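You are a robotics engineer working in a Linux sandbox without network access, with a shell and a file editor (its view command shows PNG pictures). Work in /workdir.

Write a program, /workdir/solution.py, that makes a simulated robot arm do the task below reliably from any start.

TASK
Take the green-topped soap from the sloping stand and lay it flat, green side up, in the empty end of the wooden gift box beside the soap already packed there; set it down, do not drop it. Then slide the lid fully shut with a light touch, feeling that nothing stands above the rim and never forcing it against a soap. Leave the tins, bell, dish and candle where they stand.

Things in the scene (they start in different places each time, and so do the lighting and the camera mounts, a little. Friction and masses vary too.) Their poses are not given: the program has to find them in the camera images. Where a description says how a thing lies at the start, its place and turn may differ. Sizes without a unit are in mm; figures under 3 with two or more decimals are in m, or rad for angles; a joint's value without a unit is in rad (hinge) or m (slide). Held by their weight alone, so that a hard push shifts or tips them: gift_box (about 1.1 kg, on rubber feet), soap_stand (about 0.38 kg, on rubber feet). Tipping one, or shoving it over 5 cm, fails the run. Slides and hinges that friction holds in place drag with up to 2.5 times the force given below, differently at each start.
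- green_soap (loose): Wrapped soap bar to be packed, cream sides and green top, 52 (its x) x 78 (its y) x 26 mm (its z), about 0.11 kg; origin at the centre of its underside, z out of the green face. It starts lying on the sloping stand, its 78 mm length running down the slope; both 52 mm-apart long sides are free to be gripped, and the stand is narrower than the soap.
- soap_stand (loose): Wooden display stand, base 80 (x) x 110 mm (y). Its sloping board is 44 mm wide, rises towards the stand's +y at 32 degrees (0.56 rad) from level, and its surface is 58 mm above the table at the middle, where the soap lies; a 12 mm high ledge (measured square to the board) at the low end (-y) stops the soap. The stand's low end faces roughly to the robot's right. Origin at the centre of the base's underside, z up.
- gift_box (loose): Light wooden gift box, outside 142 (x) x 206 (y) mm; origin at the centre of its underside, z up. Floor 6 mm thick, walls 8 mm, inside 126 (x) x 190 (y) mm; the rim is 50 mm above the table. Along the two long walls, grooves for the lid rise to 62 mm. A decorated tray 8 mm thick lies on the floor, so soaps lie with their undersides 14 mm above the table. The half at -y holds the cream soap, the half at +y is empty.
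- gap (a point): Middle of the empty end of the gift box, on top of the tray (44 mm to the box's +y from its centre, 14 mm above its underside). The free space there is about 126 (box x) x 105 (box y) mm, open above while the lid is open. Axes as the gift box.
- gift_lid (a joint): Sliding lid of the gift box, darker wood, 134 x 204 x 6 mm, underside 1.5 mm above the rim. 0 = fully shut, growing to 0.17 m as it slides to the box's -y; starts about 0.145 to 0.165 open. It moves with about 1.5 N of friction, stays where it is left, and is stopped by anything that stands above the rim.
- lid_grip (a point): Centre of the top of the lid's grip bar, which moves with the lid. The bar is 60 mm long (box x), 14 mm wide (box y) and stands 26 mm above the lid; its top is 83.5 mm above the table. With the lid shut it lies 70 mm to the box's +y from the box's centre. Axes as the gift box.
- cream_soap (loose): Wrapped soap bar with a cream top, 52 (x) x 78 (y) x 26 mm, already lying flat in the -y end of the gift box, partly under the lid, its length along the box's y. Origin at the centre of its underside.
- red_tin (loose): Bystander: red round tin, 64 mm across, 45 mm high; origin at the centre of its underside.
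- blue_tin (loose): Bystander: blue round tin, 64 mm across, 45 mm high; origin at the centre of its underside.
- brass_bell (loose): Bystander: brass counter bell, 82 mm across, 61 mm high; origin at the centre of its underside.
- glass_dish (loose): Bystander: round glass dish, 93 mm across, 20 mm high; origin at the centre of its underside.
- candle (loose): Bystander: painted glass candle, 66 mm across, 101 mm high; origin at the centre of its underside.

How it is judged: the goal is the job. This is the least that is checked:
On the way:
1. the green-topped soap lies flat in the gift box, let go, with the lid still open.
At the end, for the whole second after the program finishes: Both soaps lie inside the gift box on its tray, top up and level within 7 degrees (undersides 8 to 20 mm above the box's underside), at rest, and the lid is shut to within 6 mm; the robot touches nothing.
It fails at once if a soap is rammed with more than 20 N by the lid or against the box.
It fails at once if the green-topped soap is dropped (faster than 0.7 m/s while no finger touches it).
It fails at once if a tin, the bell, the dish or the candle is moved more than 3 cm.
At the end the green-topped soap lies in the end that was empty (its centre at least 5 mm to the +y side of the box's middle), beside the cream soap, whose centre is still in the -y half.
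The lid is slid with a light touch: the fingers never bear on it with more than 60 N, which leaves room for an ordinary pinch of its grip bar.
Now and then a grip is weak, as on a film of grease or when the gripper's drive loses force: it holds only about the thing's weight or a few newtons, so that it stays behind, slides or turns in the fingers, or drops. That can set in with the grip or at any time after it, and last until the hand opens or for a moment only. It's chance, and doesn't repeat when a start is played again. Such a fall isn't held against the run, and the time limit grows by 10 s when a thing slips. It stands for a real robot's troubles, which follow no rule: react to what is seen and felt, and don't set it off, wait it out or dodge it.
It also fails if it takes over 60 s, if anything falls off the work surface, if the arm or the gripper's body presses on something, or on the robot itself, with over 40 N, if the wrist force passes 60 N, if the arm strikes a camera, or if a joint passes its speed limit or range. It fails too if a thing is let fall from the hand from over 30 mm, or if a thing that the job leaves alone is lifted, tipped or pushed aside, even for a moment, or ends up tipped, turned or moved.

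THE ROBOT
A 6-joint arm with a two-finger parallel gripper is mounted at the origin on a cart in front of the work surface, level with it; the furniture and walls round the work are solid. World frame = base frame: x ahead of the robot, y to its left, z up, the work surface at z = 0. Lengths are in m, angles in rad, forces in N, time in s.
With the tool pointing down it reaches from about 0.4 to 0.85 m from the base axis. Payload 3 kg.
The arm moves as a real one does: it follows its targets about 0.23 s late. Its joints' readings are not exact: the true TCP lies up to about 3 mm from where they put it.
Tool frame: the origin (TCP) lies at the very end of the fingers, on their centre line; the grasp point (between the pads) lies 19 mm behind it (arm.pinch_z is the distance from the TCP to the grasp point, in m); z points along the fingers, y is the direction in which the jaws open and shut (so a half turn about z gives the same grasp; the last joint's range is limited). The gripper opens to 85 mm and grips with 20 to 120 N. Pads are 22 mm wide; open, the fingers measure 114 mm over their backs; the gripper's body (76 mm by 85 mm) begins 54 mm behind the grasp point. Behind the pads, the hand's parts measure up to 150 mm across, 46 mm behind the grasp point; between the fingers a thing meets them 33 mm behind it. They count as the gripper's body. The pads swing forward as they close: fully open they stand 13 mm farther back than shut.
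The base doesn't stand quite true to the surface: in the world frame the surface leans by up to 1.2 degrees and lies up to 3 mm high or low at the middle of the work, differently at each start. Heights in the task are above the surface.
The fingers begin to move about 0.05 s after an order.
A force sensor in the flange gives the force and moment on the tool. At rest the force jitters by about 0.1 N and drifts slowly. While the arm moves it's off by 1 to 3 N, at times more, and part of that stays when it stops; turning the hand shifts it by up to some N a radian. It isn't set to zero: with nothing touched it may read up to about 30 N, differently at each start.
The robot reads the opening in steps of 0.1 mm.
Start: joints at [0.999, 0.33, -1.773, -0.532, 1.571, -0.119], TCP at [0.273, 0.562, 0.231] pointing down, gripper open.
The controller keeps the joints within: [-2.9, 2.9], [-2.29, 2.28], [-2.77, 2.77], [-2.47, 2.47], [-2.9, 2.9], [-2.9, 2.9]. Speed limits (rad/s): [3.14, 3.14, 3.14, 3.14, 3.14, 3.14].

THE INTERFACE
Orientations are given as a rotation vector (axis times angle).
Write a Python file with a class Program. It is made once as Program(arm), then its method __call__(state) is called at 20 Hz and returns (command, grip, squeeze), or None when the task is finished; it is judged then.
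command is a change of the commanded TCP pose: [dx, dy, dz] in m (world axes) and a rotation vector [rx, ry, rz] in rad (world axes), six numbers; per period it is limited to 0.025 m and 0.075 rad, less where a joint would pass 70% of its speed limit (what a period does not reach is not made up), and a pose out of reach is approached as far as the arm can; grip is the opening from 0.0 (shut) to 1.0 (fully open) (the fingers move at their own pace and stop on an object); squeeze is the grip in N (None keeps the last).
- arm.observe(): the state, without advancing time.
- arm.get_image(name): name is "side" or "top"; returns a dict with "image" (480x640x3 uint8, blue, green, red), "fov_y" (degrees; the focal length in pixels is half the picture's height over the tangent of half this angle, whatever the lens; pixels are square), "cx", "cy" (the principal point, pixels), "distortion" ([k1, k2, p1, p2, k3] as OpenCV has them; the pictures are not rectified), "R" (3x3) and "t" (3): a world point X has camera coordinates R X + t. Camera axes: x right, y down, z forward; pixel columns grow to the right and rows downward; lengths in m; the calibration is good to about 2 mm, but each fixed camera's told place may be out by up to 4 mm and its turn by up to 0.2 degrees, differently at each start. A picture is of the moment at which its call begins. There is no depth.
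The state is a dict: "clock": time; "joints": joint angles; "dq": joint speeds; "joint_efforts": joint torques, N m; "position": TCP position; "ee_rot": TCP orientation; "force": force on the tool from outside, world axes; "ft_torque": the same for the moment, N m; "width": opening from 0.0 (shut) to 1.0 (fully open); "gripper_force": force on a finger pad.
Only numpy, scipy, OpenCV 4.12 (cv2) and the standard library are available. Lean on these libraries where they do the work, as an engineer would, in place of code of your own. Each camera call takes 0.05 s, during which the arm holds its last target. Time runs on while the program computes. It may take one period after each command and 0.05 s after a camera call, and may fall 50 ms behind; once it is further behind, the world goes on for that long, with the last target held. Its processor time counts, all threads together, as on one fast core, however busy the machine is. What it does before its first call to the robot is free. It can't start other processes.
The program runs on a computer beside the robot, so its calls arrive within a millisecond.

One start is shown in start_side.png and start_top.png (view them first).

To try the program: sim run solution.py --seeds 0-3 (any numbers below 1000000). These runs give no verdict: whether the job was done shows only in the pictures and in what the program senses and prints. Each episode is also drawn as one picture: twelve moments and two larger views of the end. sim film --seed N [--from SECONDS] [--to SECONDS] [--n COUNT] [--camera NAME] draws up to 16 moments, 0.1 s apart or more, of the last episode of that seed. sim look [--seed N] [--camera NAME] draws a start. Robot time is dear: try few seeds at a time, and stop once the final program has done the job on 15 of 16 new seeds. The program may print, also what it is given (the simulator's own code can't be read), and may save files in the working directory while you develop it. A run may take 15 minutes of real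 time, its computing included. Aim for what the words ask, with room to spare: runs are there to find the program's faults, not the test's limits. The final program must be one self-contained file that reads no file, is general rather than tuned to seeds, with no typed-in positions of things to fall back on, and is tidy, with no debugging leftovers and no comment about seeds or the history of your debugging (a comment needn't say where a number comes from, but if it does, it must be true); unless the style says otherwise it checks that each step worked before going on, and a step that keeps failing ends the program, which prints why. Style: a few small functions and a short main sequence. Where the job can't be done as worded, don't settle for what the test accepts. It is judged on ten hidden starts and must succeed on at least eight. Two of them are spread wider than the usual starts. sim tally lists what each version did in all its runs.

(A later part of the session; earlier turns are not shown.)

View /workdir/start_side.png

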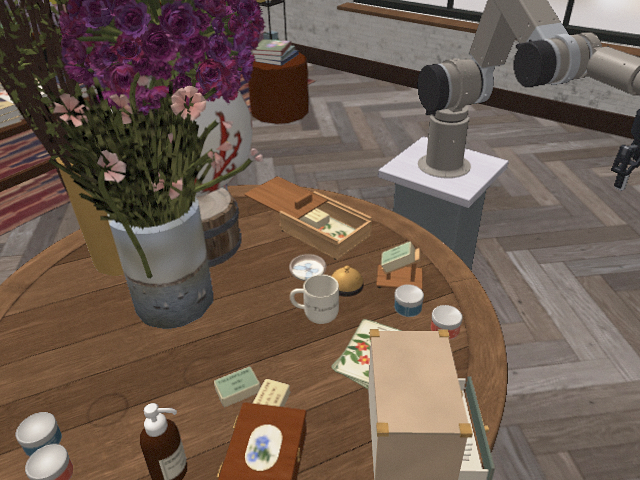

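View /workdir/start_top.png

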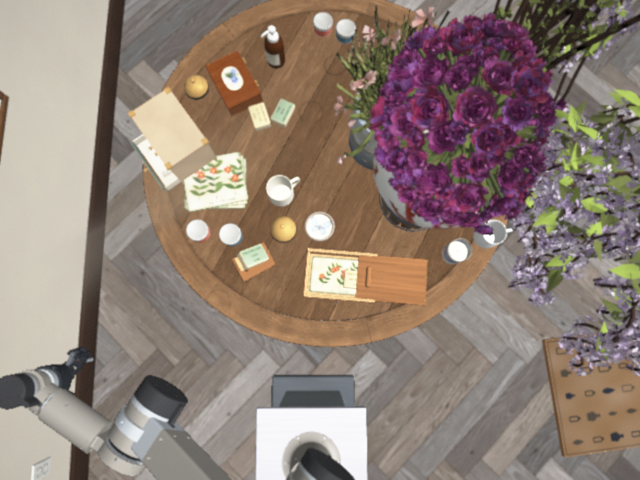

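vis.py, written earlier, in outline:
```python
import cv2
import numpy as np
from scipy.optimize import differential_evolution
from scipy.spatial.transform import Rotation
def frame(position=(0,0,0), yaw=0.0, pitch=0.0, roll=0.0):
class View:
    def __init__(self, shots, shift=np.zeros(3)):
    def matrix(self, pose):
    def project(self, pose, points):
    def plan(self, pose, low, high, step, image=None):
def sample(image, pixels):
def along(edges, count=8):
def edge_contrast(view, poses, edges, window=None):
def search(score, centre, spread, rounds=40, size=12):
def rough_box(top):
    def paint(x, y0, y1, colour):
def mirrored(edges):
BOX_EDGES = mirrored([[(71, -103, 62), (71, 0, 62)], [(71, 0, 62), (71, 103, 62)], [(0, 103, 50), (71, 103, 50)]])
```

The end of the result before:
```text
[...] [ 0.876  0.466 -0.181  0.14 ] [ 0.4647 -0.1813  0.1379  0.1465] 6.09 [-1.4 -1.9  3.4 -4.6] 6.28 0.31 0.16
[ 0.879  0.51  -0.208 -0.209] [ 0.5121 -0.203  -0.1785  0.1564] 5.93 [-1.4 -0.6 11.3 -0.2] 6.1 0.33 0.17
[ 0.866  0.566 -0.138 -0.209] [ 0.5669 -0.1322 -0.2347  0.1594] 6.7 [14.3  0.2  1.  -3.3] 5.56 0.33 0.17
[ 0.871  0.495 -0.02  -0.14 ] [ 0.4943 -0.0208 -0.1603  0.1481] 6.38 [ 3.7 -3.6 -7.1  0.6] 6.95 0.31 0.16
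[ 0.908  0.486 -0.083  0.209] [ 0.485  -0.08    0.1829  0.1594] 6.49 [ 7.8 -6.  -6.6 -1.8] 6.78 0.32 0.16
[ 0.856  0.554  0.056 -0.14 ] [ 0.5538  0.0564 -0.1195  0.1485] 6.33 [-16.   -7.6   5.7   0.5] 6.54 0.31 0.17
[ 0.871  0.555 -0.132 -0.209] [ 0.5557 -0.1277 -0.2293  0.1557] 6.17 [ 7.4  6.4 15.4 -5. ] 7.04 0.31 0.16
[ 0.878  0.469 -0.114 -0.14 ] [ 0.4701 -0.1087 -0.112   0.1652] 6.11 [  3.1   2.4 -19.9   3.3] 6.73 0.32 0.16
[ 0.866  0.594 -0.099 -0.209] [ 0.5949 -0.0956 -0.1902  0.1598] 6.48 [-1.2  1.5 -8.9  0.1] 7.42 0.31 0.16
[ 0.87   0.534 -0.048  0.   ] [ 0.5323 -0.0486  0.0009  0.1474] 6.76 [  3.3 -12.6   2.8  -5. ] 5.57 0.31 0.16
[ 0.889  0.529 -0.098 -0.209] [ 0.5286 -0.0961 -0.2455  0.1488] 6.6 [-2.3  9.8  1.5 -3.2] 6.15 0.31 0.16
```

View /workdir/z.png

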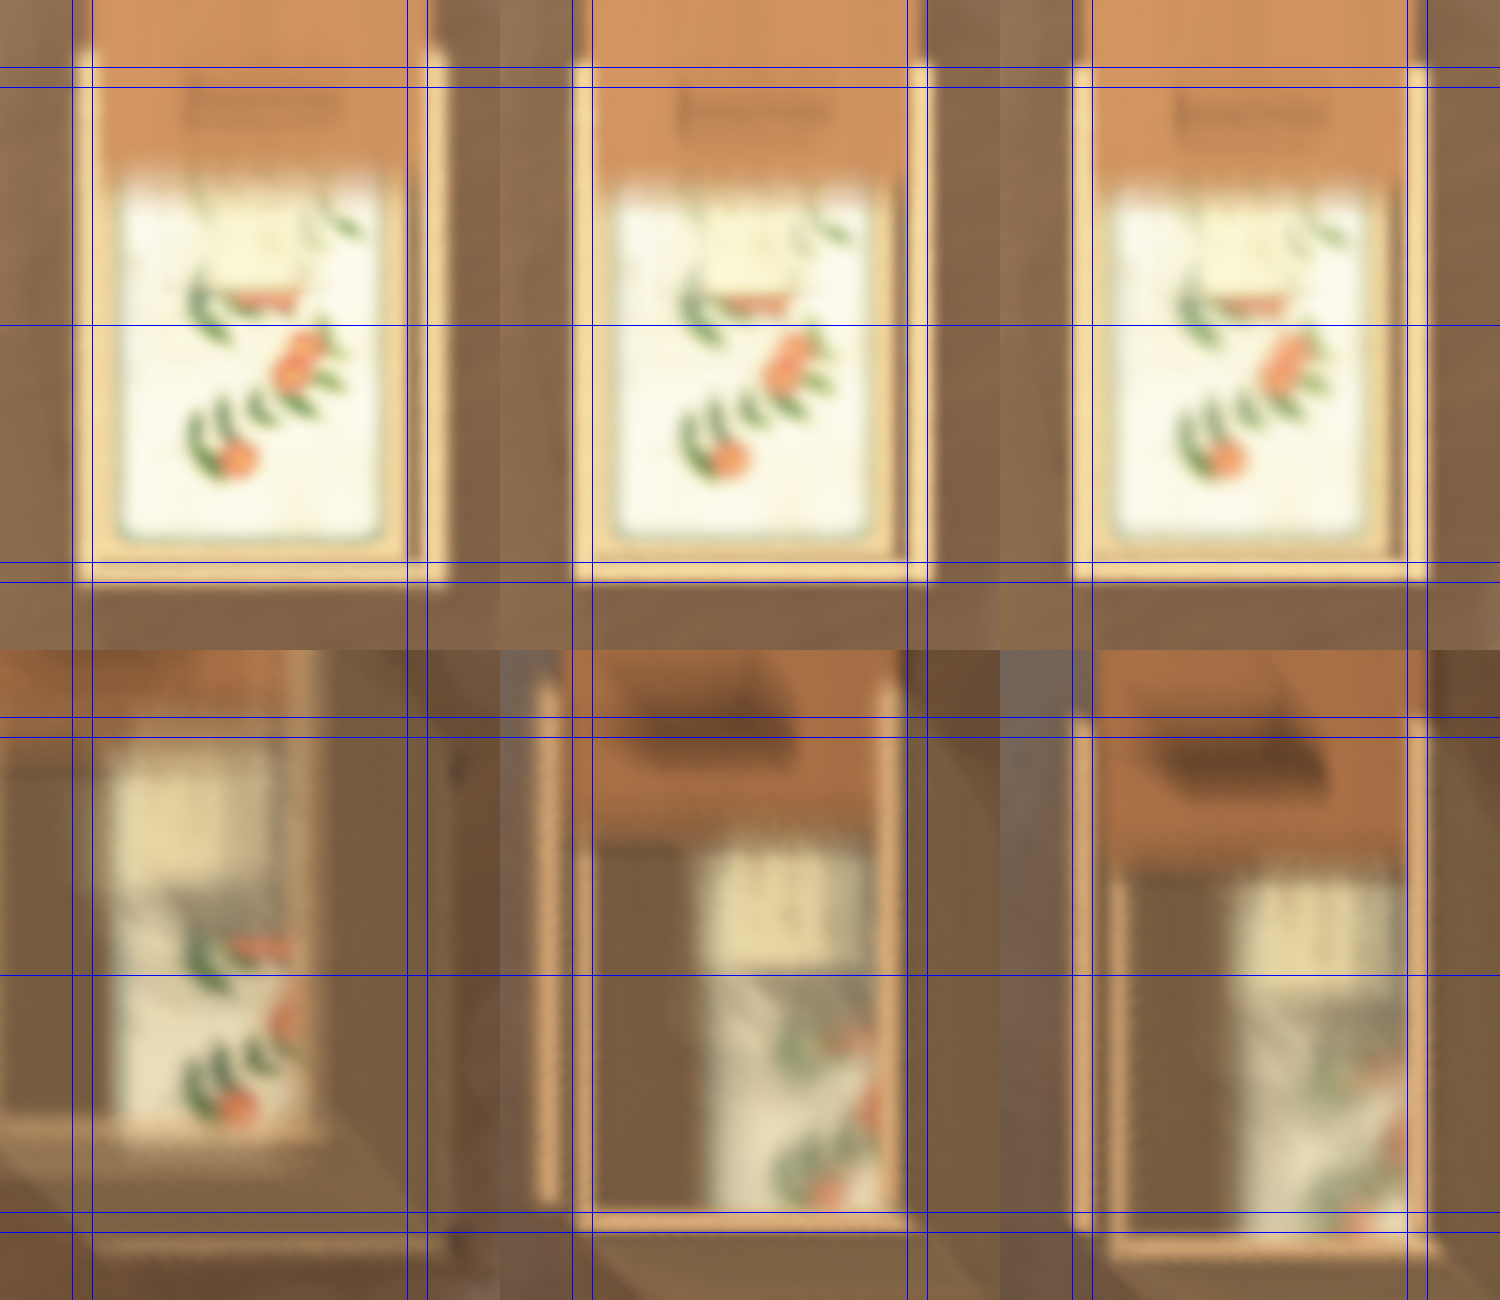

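```bash
cd /workdir; cat > t2.py <<'E'
import pickle,glob,time
from vis import *
D=[pickle.load(open(f,'rb')) for f in sorted(glob.glob('data/g*.pkl'))]
R=[]
for i in (0,1,2,11,13,18,19):
    d=D[i]
    top,side=[View([d[n],d[n+'2']]) for n in('top','side')]
    row=[]
    for v,sl in((top,np.s_[200:330,190:400]),(side,np.s_[180:310,260:470])):
        im=v.image[sl]; b,g,r=cv2.split(im)
        a=(g-r)/(g+20); c=(g-b)/(g+20)
        row+=[im,np.dstack([128+a*600]*3),np.dstack([c*500]*3)]
    R.append(np.hstack(row))
cv2.imwrite('z.png',cv2.resize(np.vstack(R).clip(0,255).astype(np.uint8),None,fx=1.55,fy=1.55))
E
python3 t2.py
```

View /workdir/z.png

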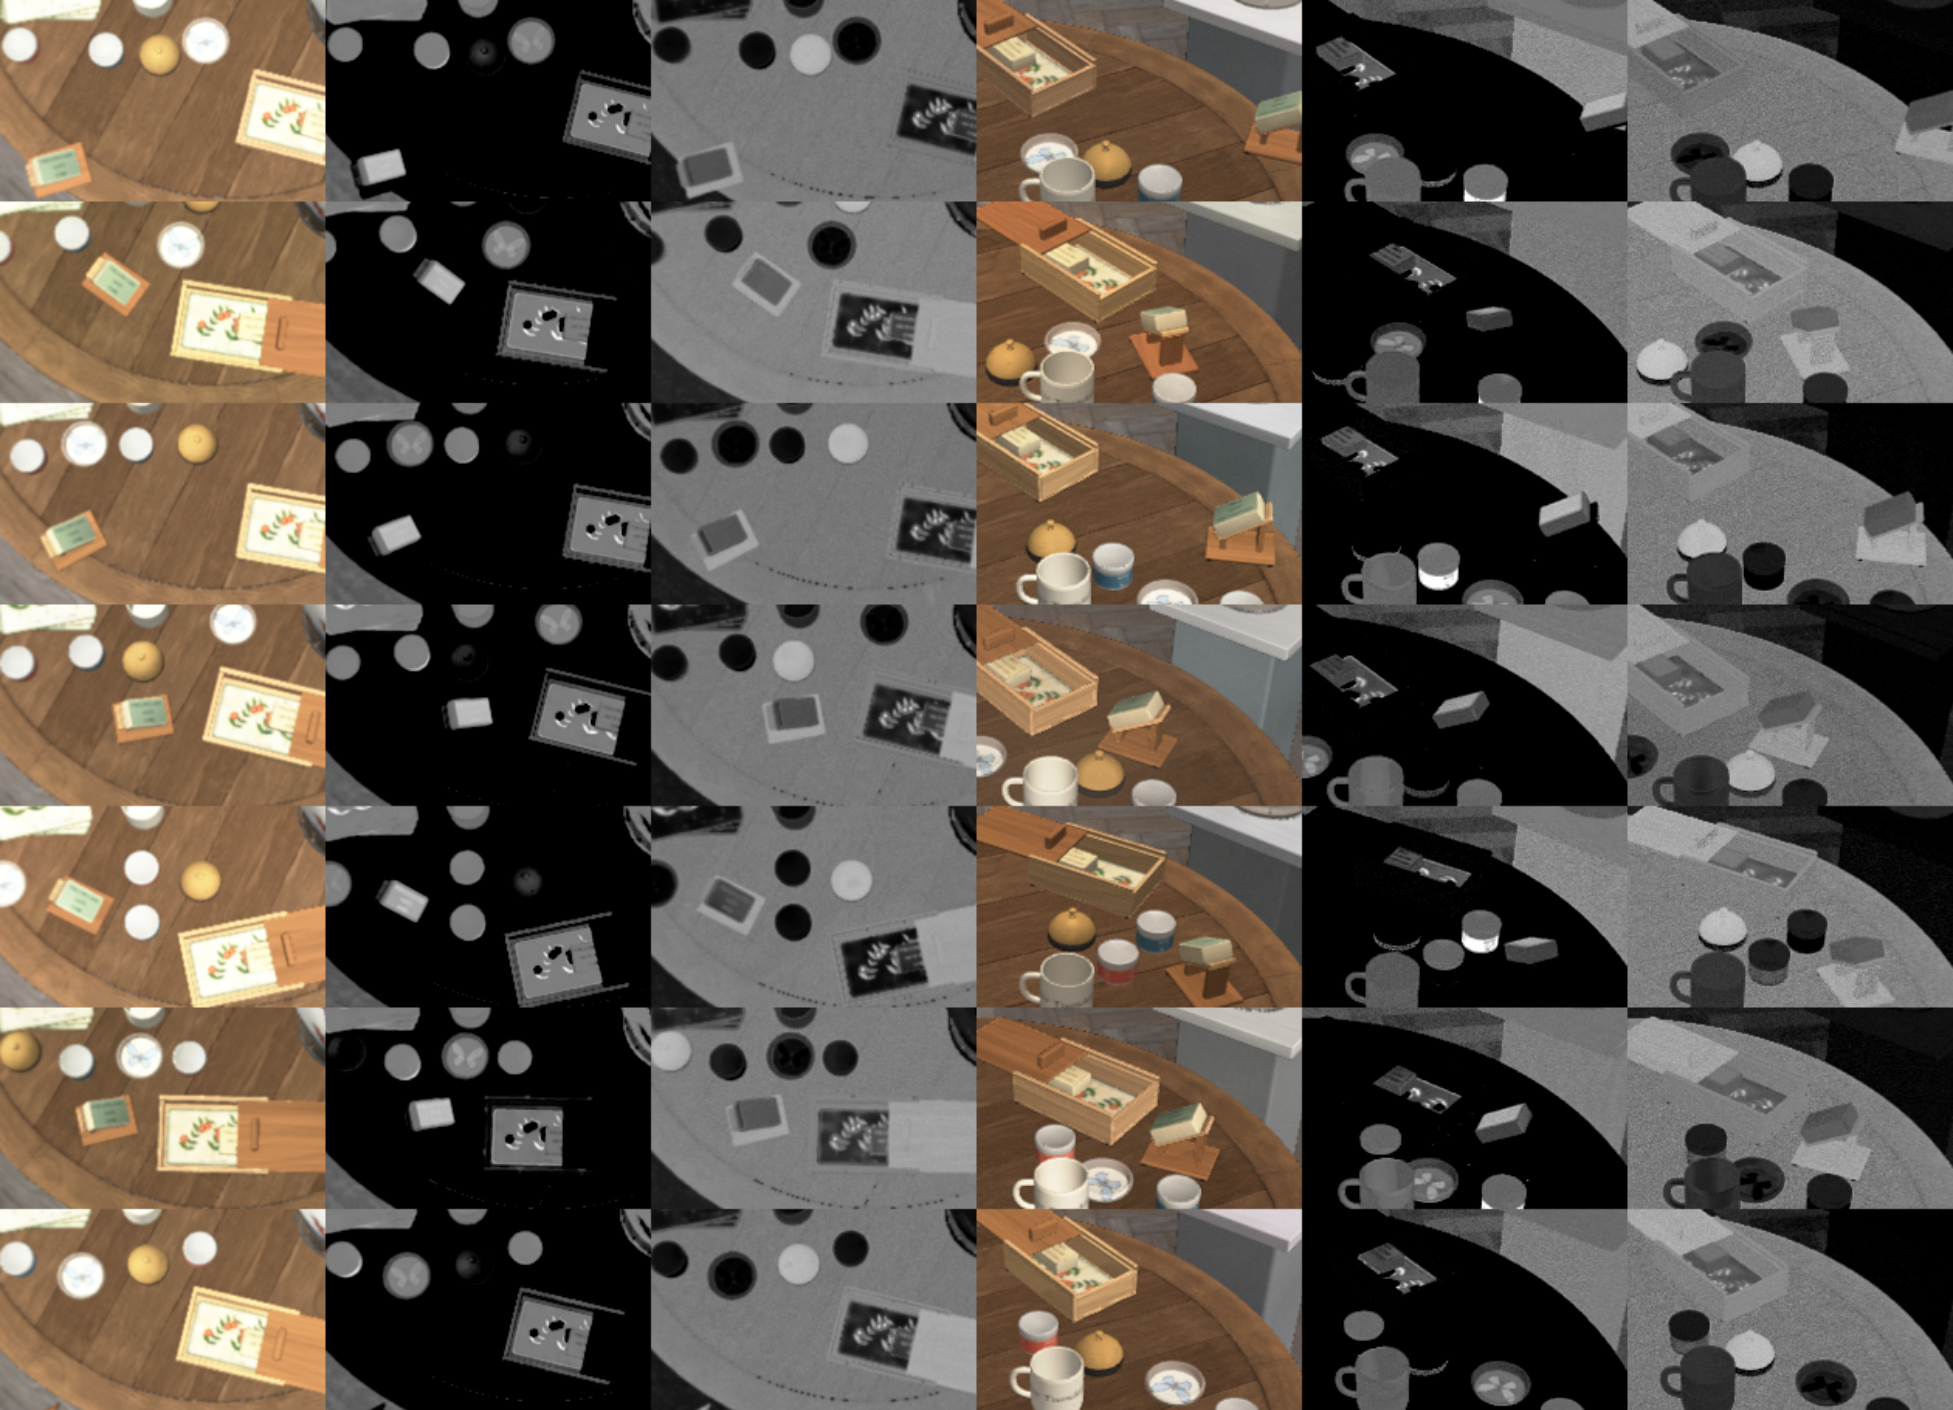

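```bash
cd /workdir; cat >> vis.py <<'E'

RAILS = mirrored([[(67, -103, 62), (67, 0, 62)], [(67, 0, 62), (67, 103, 62)], [(0, 99, 50), (63, 99, 50)]])
def rail_brightness(view, poses):
    grey = cv2.cvtColor(view.image, cv2.COLOR_BGR2GRAY)
    ridge = cv2.GaussianBlur(grey, (0, 0), 0.8) - cv2.GaussianBlur(grey, (0, 0), 2.5)
    return ridge
SOAP = np.array([0.052, 0.078, 0.026])
def soap_faces():
    """Normals, sample grids and edges of the soap's six faces about its centre; the green face is first."""
    normals = np.concatenate([np.eye(3)[::-1], -np.eye(3)])
    grid = np.stack(np.meshgrid(*[np.linspace(-6/7, 6/7, 7)] * 2), -1).reshape(-1, 2)
    points=[]
    for n in normals:
        points.append((n + grid @ np.eye(3)[n == 0]) * SOAP / 2)
    pairs = [(i, j) for i in range(6) for j in range(i) if normals[i] @ normals[j] == 0]
    edges = [[(normals[i] + normals[j] + s * np.cross(normals[i], normals[j])) * SOAP / 2 for s in (-1, 1)] for i, j in pairs]
    return normals, np.array(points), np.array(pairs), np.array(edges)
NORMALS, FACES, EDGE_FACES, SOAP_EDGES = soap_faces()
def chroma(im):
    b,g,r=cv2.split(im)
    return np.dstack([(g-r)/(g+20),(g-b)/(g+20)])
def facing(view, poses):
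    eye = np.einsum("pji,pj->pi", poses[:, :3, :3], view.eye - poses[:, :3, 3])
    return eye @ NORMALS.T / np.linalg.norm(eye, axis=1, keepdims=True)
def soap_edges(view, poses, window=None):
    seen = (facing(view, poses)[:, EDGE_FACES].max(-1) * 8).clip(0, 1)
    return (edge_contrast(view, poses, SOAP_EDGES, window) * seen).sum(1)
def draw(view, pose, half=30, f=5):
    c=view.project(pose,np.zeros((1,3)))[0].astype(int)
    im=cv2.resize(view.image[c[1]-half:c[1]+half,c[0]-half:c[0]+half].clip(0,255).astype(np.uint8),None,fx=f,fy=f,interpolation=cv2.INTER_CUBIC)
    seen=facing(view,pose[None])[0][EDGE_FACES].max(-1)>0
    for e in SOAP_EDGES[seen]:
        p=((view.project(pose,e)-c+half+.5)*f-.5).round().astype(int)
        cv2.line(im,p[0],p[1],(255,0,255),1)
    return im
E
cat > t3.py <<'E'
import pickle,glob,time
from vis import *
np.set_printoptions(suppress=True,linewidth=200)
D=[pickle.load(open(f,'rb')) for f in sorted(glob.glob('data/g*.pkl'))][:19]
R=[]
for d in D:
    top,side=[View([d[n],d[n+'2']]) for n in('top','side')]
    q,x,y,yaw=rough_box(top)
    p,s=search(lambda x,y,yaw,o: edge_contrast(top,frame((x,y,0),yaw),BOX_EDGES).sum(1)+edge_contrast(top,frame((x,y,0),yaw)@frame((0,-o,0)),LID_EDGES).sum(1),(x,y,yaw,.155),(.007,.007,.06,.025))
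    box=frame((p[0],p[1],0),p[2])
    ridge=rail_brightness(side,0)
    p2,s2=search(lambda x,y:sample(ridge,side.project(frame((x,y,0),p[2]),along(RAILS).reshape(-1,3))).mean(1),p[:2],(.025,.025),rounds=25,size=30)
    side.eye[:2]-=p2-p[:2]
    c=chroma(top.image); g=((c[...,0]>.04)&(c[...,1]>.08)&(c[...,1]<.3)).astype(np.float32)
    m=cv2.blur(top.plan(frame((0,0,.08)),(.3,-.5),(.85,.5),.003,g),(17,17)); _,v,_,at=cv2.minMaxLoc(m)
    x,y=np.array(at)*.003+(.3,-.5)
    P=lambda x,y,yaw: frame((x,y,.069),yaw,.56)
    def sc(x,y,yaw):
        po=P(x,y,yaw)
        return soap_edges(top,po)+4*sample(g,top.project(po,FACES[0])).mean(1)
    ps,s=search(sc,(x,y,0),(.02,.02,1.2))
    pq,s=search(lambda x,y,z,yaw:soap_edges(side,frame((x,y,z),yaw,.56))+soap_edges(top,frame((x,y,z),yaw,.56)),(ps[0],ps[1],.069,ps[2]),(.004,.004,.01,.1))
    po=frame(pq[:3],pq[3],.56)
    cs=chroma(side.image)
    cr=frame((0,0,.027))
    print(((p2-p[:2])*1000).round(1),round(s2),round(v,2),ps.round(3),((pq-(ps[0],ps[1],.069,ps[2]))*1000).round(1),*[np.median(sample(cc,vv.project(po[None],FACES[f]))[0],0).round(2) for cc,vv,f in((c,top,0),(cs,side,0),(cs,side,1),(cs,side,2))],
      *[np.median(sample(cc,vv.project((box@frame((0,-.06,.027)))[None],FACES[0]*[.4,.2,1]+[0,.03,0]))[0],0).round(2) for cc,vv in((c,top),(cs,side))],np.median(sample(c,top.project((box@frame((.035,.04,0)))[None],FACES[0]*[.4,.8,1]))[0],0).round(2))
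    R.append(np.hstack([draw(top,P(*ps),24,4),draw(side,po,24,4)]))
R.append(R[0]*0)
cv2.imwrite('z.png',np.vstack([np.hstack(R[i:i+4]) for i in range(0,20,4)]))
E
python3 t3.py
```

View /workdir/z.png

```text
[-3.4  1.5] 25 0.89 [0.46  0.259 0.314] [ 0.1 -0.5  3.8 -1.5] [0.1  0.16] [0.07 0.16] [-0.08  0.17] [-0.09  0.17] [-0.01  0.11] [-0.07  0.23] [-0.    0.06]
[-1.2 -7.2] 24 0.83 [ 0.596  0.135 -0.676] [-1.   1.7 -0.9 13.5] [0.08 0.19] [0.  0.2] [-0.12  0.2 ] [-0.11  0.2 ] [-0.01  0.14] [-0.07  0.25] [-0.    0.07]
[15.6  7.3] 23 0.86 [0.514 0.229 0.474] [ 0.1 -1.2  4.8  1. ] [0.09 0.17] [0.07 0.16] [-0.06  0.18] [-0.09  0.18] [-0.01  0.13] [-0.08  0.23] [-0.01  0.06]
[3.6 6.1] 28 0.88 [ 0.565  0.227 -0.176] [  0.2   0.7   1.4 -16.7] [0.09 0.15] [0.06 0.17] [-0.09  0.18] [-0.09  0.17] [-0.01  0.1 ] [-0.07  0.23] [-0.    0.02]
[ -1.6 -12.8] 26 0.87 [0.51  0.241 0.562] [-0.1  1.4 -2.7 -6. ] [0.1  0.16] [0.07 0.17] [-0.09  0.18] [-0.1   0.18] [-0.01  0.13] [-0.05  0.2 ] [-0.01  0.09]
[ 4.2 -1.3] 33 0.92 [0.549 0.273 0.034] [-0.4  0.   6.5 10. ] [0.12 0.14] [0.06 0.16] [-0.12  0.19] [-0.11  0.18] [-0.02  0.14] [-0.07  0.2 ] [-0.01  0.07]
[-1.2  2.2] 27 0.9 [ 0.546  0.266 -0.119] [-0.2  0.9 -2.1 -0.3] [0.1  0.15] [0.07 0.16] [-0.07  0.17] [-0.07  0.16] [-0.02  0.15] [-0.08  0.22] [-0.02  0.1 ]
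[2.8 1.6] 31 0.85 [0.476 0.141 0.622] [ -1.4   2.    1.8 -34.4] [0.1  0.16] [0.07 0.16] [-0.09  0.17] [-0.09  0.16] [-0.02  0.13] [-0.05  0.2 ] [-0.01  0.09]
[-2.2 -0.5] 29 0.87 [ 0.471  0.264 -0.035] [-0.8 -1.  -2.4 28.2] [0.08 0.19] [0.01 0.21] [-0.14  0.22] [-0.14  0.2 ] [-0.02  0.14] [-0.07  0.24] [-0.01  0.06]
[-1.8 -3. ] 24 0.88 [ 0.553  0.26  -0.377] [ -0.6   1.   -2.3 -34.3] [0.1  0.15] [0.05 0.17] [-0.07  0.18] [-0.09  0.18] [-0.02  0.14] [-0.06  0.22] [-0.01  0.08]
[-1.8 -1.2] 22 0.82 [0.536 0.218 0.179] [ -1.8  -0.8   4.5 -52.8] [0.06 0.16] [0.04 0.19] [-0.11  0.2 ] [-0.11  0.19] [-0.01  0.12] [-0.1   0.25] [-0.    0.04]
[14.4 -0.7] 18 0.87 [0.568 0.09  0.193] [  0.   -0.   -0.8 -15.6] [0.09 0.16] [0.03 0.16] [-0.1   0.18] [-0.1   0.18] [-0.01  0.11] [-0.11  0.23] [-0.01  0.08]
[ 3.1 -4. ] 22 0.9 [0.478 0.233 0.071] [ 1.2 -0.1 -2.6 24.8] [0.1  0.16] [0.07 0.16] [-0.09  0.17] [-0.09  0.16] [-0.01  0.13] [-0.07  0.22] [-0.01  0.09]
[ 7.7 -6.4] 23 0.83 [ 0.602  0.216 -0.461] [ -0.8   0.9  -1.5 -30.6] [0.06 0.15] [0.02 0.18] [-0.11  0.19] [-0.1   0.18] [-0.01  0.1 ] [-0.09  0.24] [-0.    0.04]
[-16.5  -8.3] 24 0.9 [0.5   0.267 0.142] [-0.   1.4 -0.2  1.4] [0.1  0.15] [0.07 0.17] [-0.08  0.17] [-0.08  0.17] [-0.01  0.11] [-0.06  0.22] [-0.01  0.08]
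[6.7 4.4] 29 0.89 [ 0.559  0.181 -0.217] [-0.1  0.1  3.5 18.2] [0.09 0.14] [0.05 0.17] [-0.09  0.18] [-0.09  0.18] [-0.02  0.14] [-0.07  0.21] [-0.01  0.08]
[2.5 1.3] 22 0.87 [0.458 0.141 0.177] [ -0.1  -0.7  -5.  -41.4] [0.08 0.17] [0.04 0.18] [-0.1   0.19] [-0.1   0.18] [-0.01  0.11] [-0.09  0.24] [-0.    0.05]
[-2.2 -0.5] 30 0.88 [ 0.581  0.16  -0.001] [ 0.   1.2 -1.9 -3.3] [0.09 0.16] [0.07 0.17] [-0.08  0.18] [-0.08  0.17] [-0.03  0.19] [-0.06  0.22] [-0.02  0.1 ]
[ 3.6 -3.1] 16 0.88 [0.563 0.15  0.292] [  0.4  -1.    1.2 -43.6] [0.09 0.17] [0.05 0.16] [-0.07  0.19] [-0.1   0.18] [-0.03  0.2 ] [-0.11  0.24] [-0.02  0.11]
```

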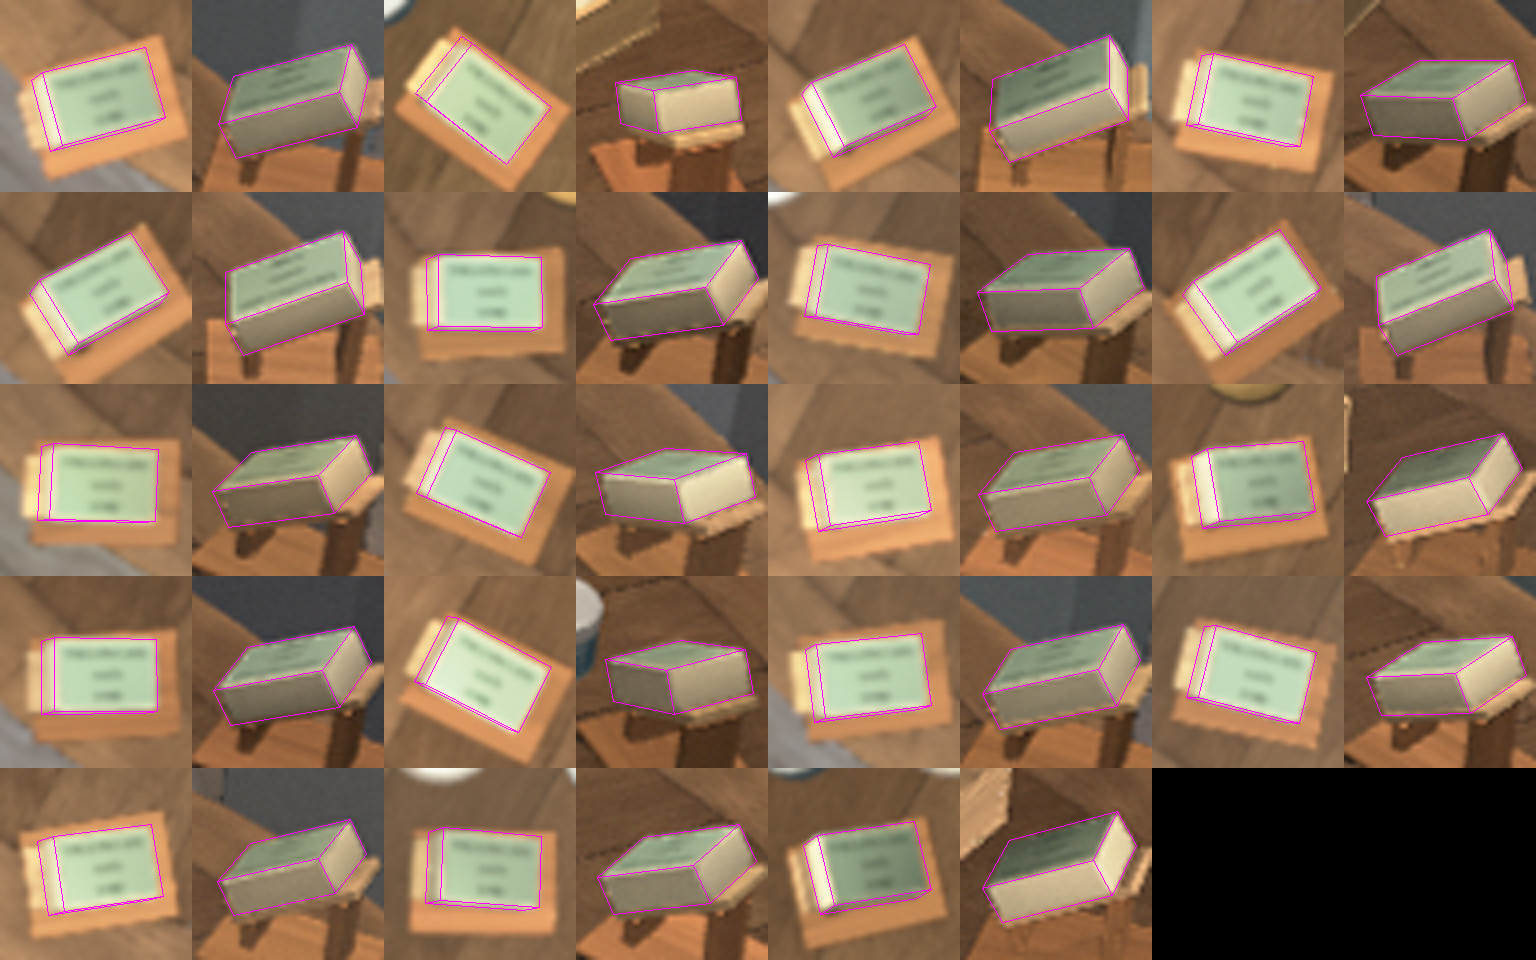

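```bash
cd /workdir; cat >> vis.py <<'E'
AREAS = SOAP.prod() / (np.abs(NORMALS) @ SOAP) / (SOAP[0] * SOAP[1])
def band(x, low, high, soft=0.03):
    return (np.minimum(x - low, high - x) / soft + 0.5).clip(0, 1)
def classes(v, border):
    b,g,r=cv2.split(v.image)
    a,c=(g-r)/(g+20),(g-b)/(g+20)
    v.green=band(a,border,.2)*band(c,.09,.27)*band(g,45,300,10)
    v.cream=band(a,-.19,border)*band(c,.11,.29)*band(g,55,300,10)
def soap_match(view, poses, green=True, window=None):
    weight = facing(view, poses).clip(0) * AREAS
    pixels = view.project(poses, FACES.reshape(-1, 3)).reshape(len(poses), 6, -1, 2)
    like = sample(view.cream, pixels)
    if green:
        like[:, 0] = sample(view.green, pixels[:, 0])
    like = 2 * like - 1
    if window is not None:
        like *= sample(window, pixels)
    return soap_edges(view, poses, window) + 3 * (like.mean(2) * weight).sum(1)
def opening(view, box, lid):
    y=.102-lid
    pts=np.array([(-.06,y+.003,.057),(.06,y+.003,.057),(.06,.093,.055),(-.06,.093,.055)])
    w=np.zeros(view.image.shape[:2],np.float32)
    cv2.fillConvexPoly(w,view.project(box,pts).round().astype(np.int32),1)
    return w
E
cat > t4.py <<'E'
import pickle,glob,time
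from vis import *
np.set_printoptions(suppress=True,linewidth=200)
D=[pickle.load(open(f,'rb')) for f in sorted(glob.glob('data/g*.pkl'))][:19]
R=[]
for d in D:
    top,side=[View([d[n],d[n+'2']]) for n in('top','side')]
    classes(top,.025);classes(side,-.025)
    q,x,y,yaw=rough_box(top)
    p,s=search(lambda x,y,yaw,o: edge_contrast(top,frame((x,y,0),yaw),BOX_EDGES).sum(1)+edge_contrast(top,frame((x,y,0),yaw)@frame((0,-o,0)),LID_EDGES).sum(1),(x,y,yaw,.155),(.007,.007,.06,.025))
    box=frame((p[0],p[1],0),p[2])
    ridge=rail_brightness(side,0)
    p2,s2=search(lambda x,y:sample(ridge,side.project(frame((x,y,0),p[2]),along(RAILS).reshape(-1,3))).mean(1),p[:2],(.025,.025),rounds=25,size=30)
    side.eye[:2]-=p2-p[:2]
    m=cv2.blur(top.plan(frame((0,0,.08)),(.3,-.5),(.85,.5),.003,top.green),(17,17)); _,v,_,at=cv2.minMaxLoc(m)
    x,y=np.array(at)*.003+(.3,-.5)
    t=time.time()
    ps,s=search(lambda x,y,z,yaw:sum(soap_match(v,frame((x,y,z),yaw,.56)) for v in(top,side)),(x,y,.069,0),(.02,.02,.01,1.2))
    t1=time.time()
    pq,s6=search(lambda x,y,z,*a:sum(soap_match(v,frame((x,y,z),*a)) for v in(top,side)),(x,y,.05,0,0,0),(.025,.025,.045,1.7,1,1),rounds=70,size=10)
    t2=time.time()
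    W=[opening(v,box,p[3]) for v in(top,side)]
    pc,sc=search(lambda x,y,yaw:sum(soap_match(v,box@frame((x,y,.027),yaw),False,w) for v,w in zip((top,side),W)),(0,-.025,0),(.04,.04,1.7),rounds=40,size=25)
    t3=time.time()
    print(ps.round(3),round(s,2),((pq-(*ps,.56,0))*1000).round(0),round(s6,2),pc.round(3),round(sc,2),np.round([t1-t,t2-t1,t3-t2],2))
    po=box@frame((pc[0],pc[1],.027),pc[2])
    R.append(np.hstack([draw(top,po,24,4),draw(side,po,24,4)]))
R.append(R[0]*0)
cv2.imwrite('z.png',np.vstack([np.hstack(R[i:i+4]) for i in range(0,20,4)]))
E
python3 t4.py
```

View /workdir/z.png

```text
[0.46  0.259 0.074 0.309] 11.64 [ -1.   0.  -0. -17.  41.  22.] 11.84 [-0.    -0.051 -0.036] 8.37 [0.14 0.3  0.19]
[ 0.594  0.136  0.067 -0.657] 10.57 [   2.    1.   -0.   25.  173. -210.] 10.22 [ 0.017 -0.043  1.428] 7.5 [0.11 0.23 0.18]
[0.513 0.227 0.075 0.446] 12.0 [  1.   1.  -0.  17.  65. -52.] 12.68 [-0.006 -0.023 -0.098] 7.01 [0.11 0.22 0.17]
[ 0.565  0.227  0.07  -0.187] 11.18 [ -0.   0.   1. -27.  32.  29.] 11.47 [ 0.021 -0.038  1.572] 4.7 [0.13 0.24 0.17]
[0.51  0.242 0.066 0.549] 13.29 [-0.  0. -0. -4. 26. -2.] 13.41 [ 0.018 -0.041  1.641] 7.26 [0.18 0.36 0.27]
[0.549 0.273 0.075 0.043] 13.22 [ 0.  0. -0. -4. 45. -3.] 13.55 [-0.01  -0.05  -0.057] 8.91 [0.18 0.36 0.27]
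[ 0.546  0.267  0.067 -0.134] 12.3 [ -0.  -0.  -0. -30.  22.  51.] 12.58 [ 0.013 -0.03   1.29 ] 6.44 [0.18 0.36 0.27]
[0.475 0.142 0.071 0.596] 13.22 [ -0.   0.   0. -11.  44.   8.] 13.48 [ 0.016 -0.039  1.606] 7.41 [0.18 0.35 0.28]
[ 0.47   0.264  0.067 -0.032] 11.4 [ -0.   0.   1. -48.  34.  65.] 11.86 [-0.007 -0.053 -0.02 ] 5.73 [0.18 0.35 0.28]
[ 0.553  0.262  0.067 -0.415] 11.67 [ -0.   0.  -1. -12.  16.  77.] 12.15 [-0.013 -0.049 -0.329] 6.33 [0.18 0.35 0.21]
[0.534 0.216 0.073 0.129] 10.68 [-0.  1. -1. -2. 57. 21.] 11.06 [ 0.001 -0.008 -1.495] 7.94 [0.11 0.32 0.31]
[0.568 0.09  0.069 0.173] 12.59 [  0.   1.  -0.  15.  36. -36.] 12.98 [ 0.005 -0.04   0.244] 7.25 [0.12 0.25 0.19]
[0.479 0.233 0.066 0.071] 12.71 [ -0.  -0.  -0. -21.  33.  39.] 12.9 [ 0.02  -0.036 -1.363] 6.51 [0.17 0.34 0.26]
[ 0.601  0.217  0.068 -0.496] 11.31 [ -0.   0.   0. -22.  22.  52.] 11.58 [ 0.012 -0.04   1.494] 5.25 [0.16 0.34 0.26]
[0.5   0.269 0.07  0.117] 12.16 [ -0.   0.   0. -25.  29.  55.] 12.55 [ 0.016 -0.026 -1.322] 5.79 [0.17 0.33 0.25]
[ 0.558  0.18   0.072 -0.212] 12.13 [ -0.   0.  -0. -25.  42.  41.] 12.72 [-0.001 -0.051 -0.03 ] 8.61 [0.18 0.36 0.26]
[0.458 0.141 0.064 0.141] 10.96 [ -0.   0.  -0. -12.  23.  73.] 11.28 [-0.003 -0.019  0.001] 8.37 [0.19 0.34 0.28]
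[ 0.581  0.161  0.067 -0.013] 12.48 [ -0.  -0.   0. -12.  10.   8.] 12.52 [-0.015 -0.02   0.058] 12.72 [0.17 0.36 0.27]
[0.562 0.149 0.071 0.236] 13.48 [  1.   1.  -0.  34.  30. -62.] 13.87 [-0.003 -0.015 -0.36 ] 7.05 [0.17 0.36 0.27]
```

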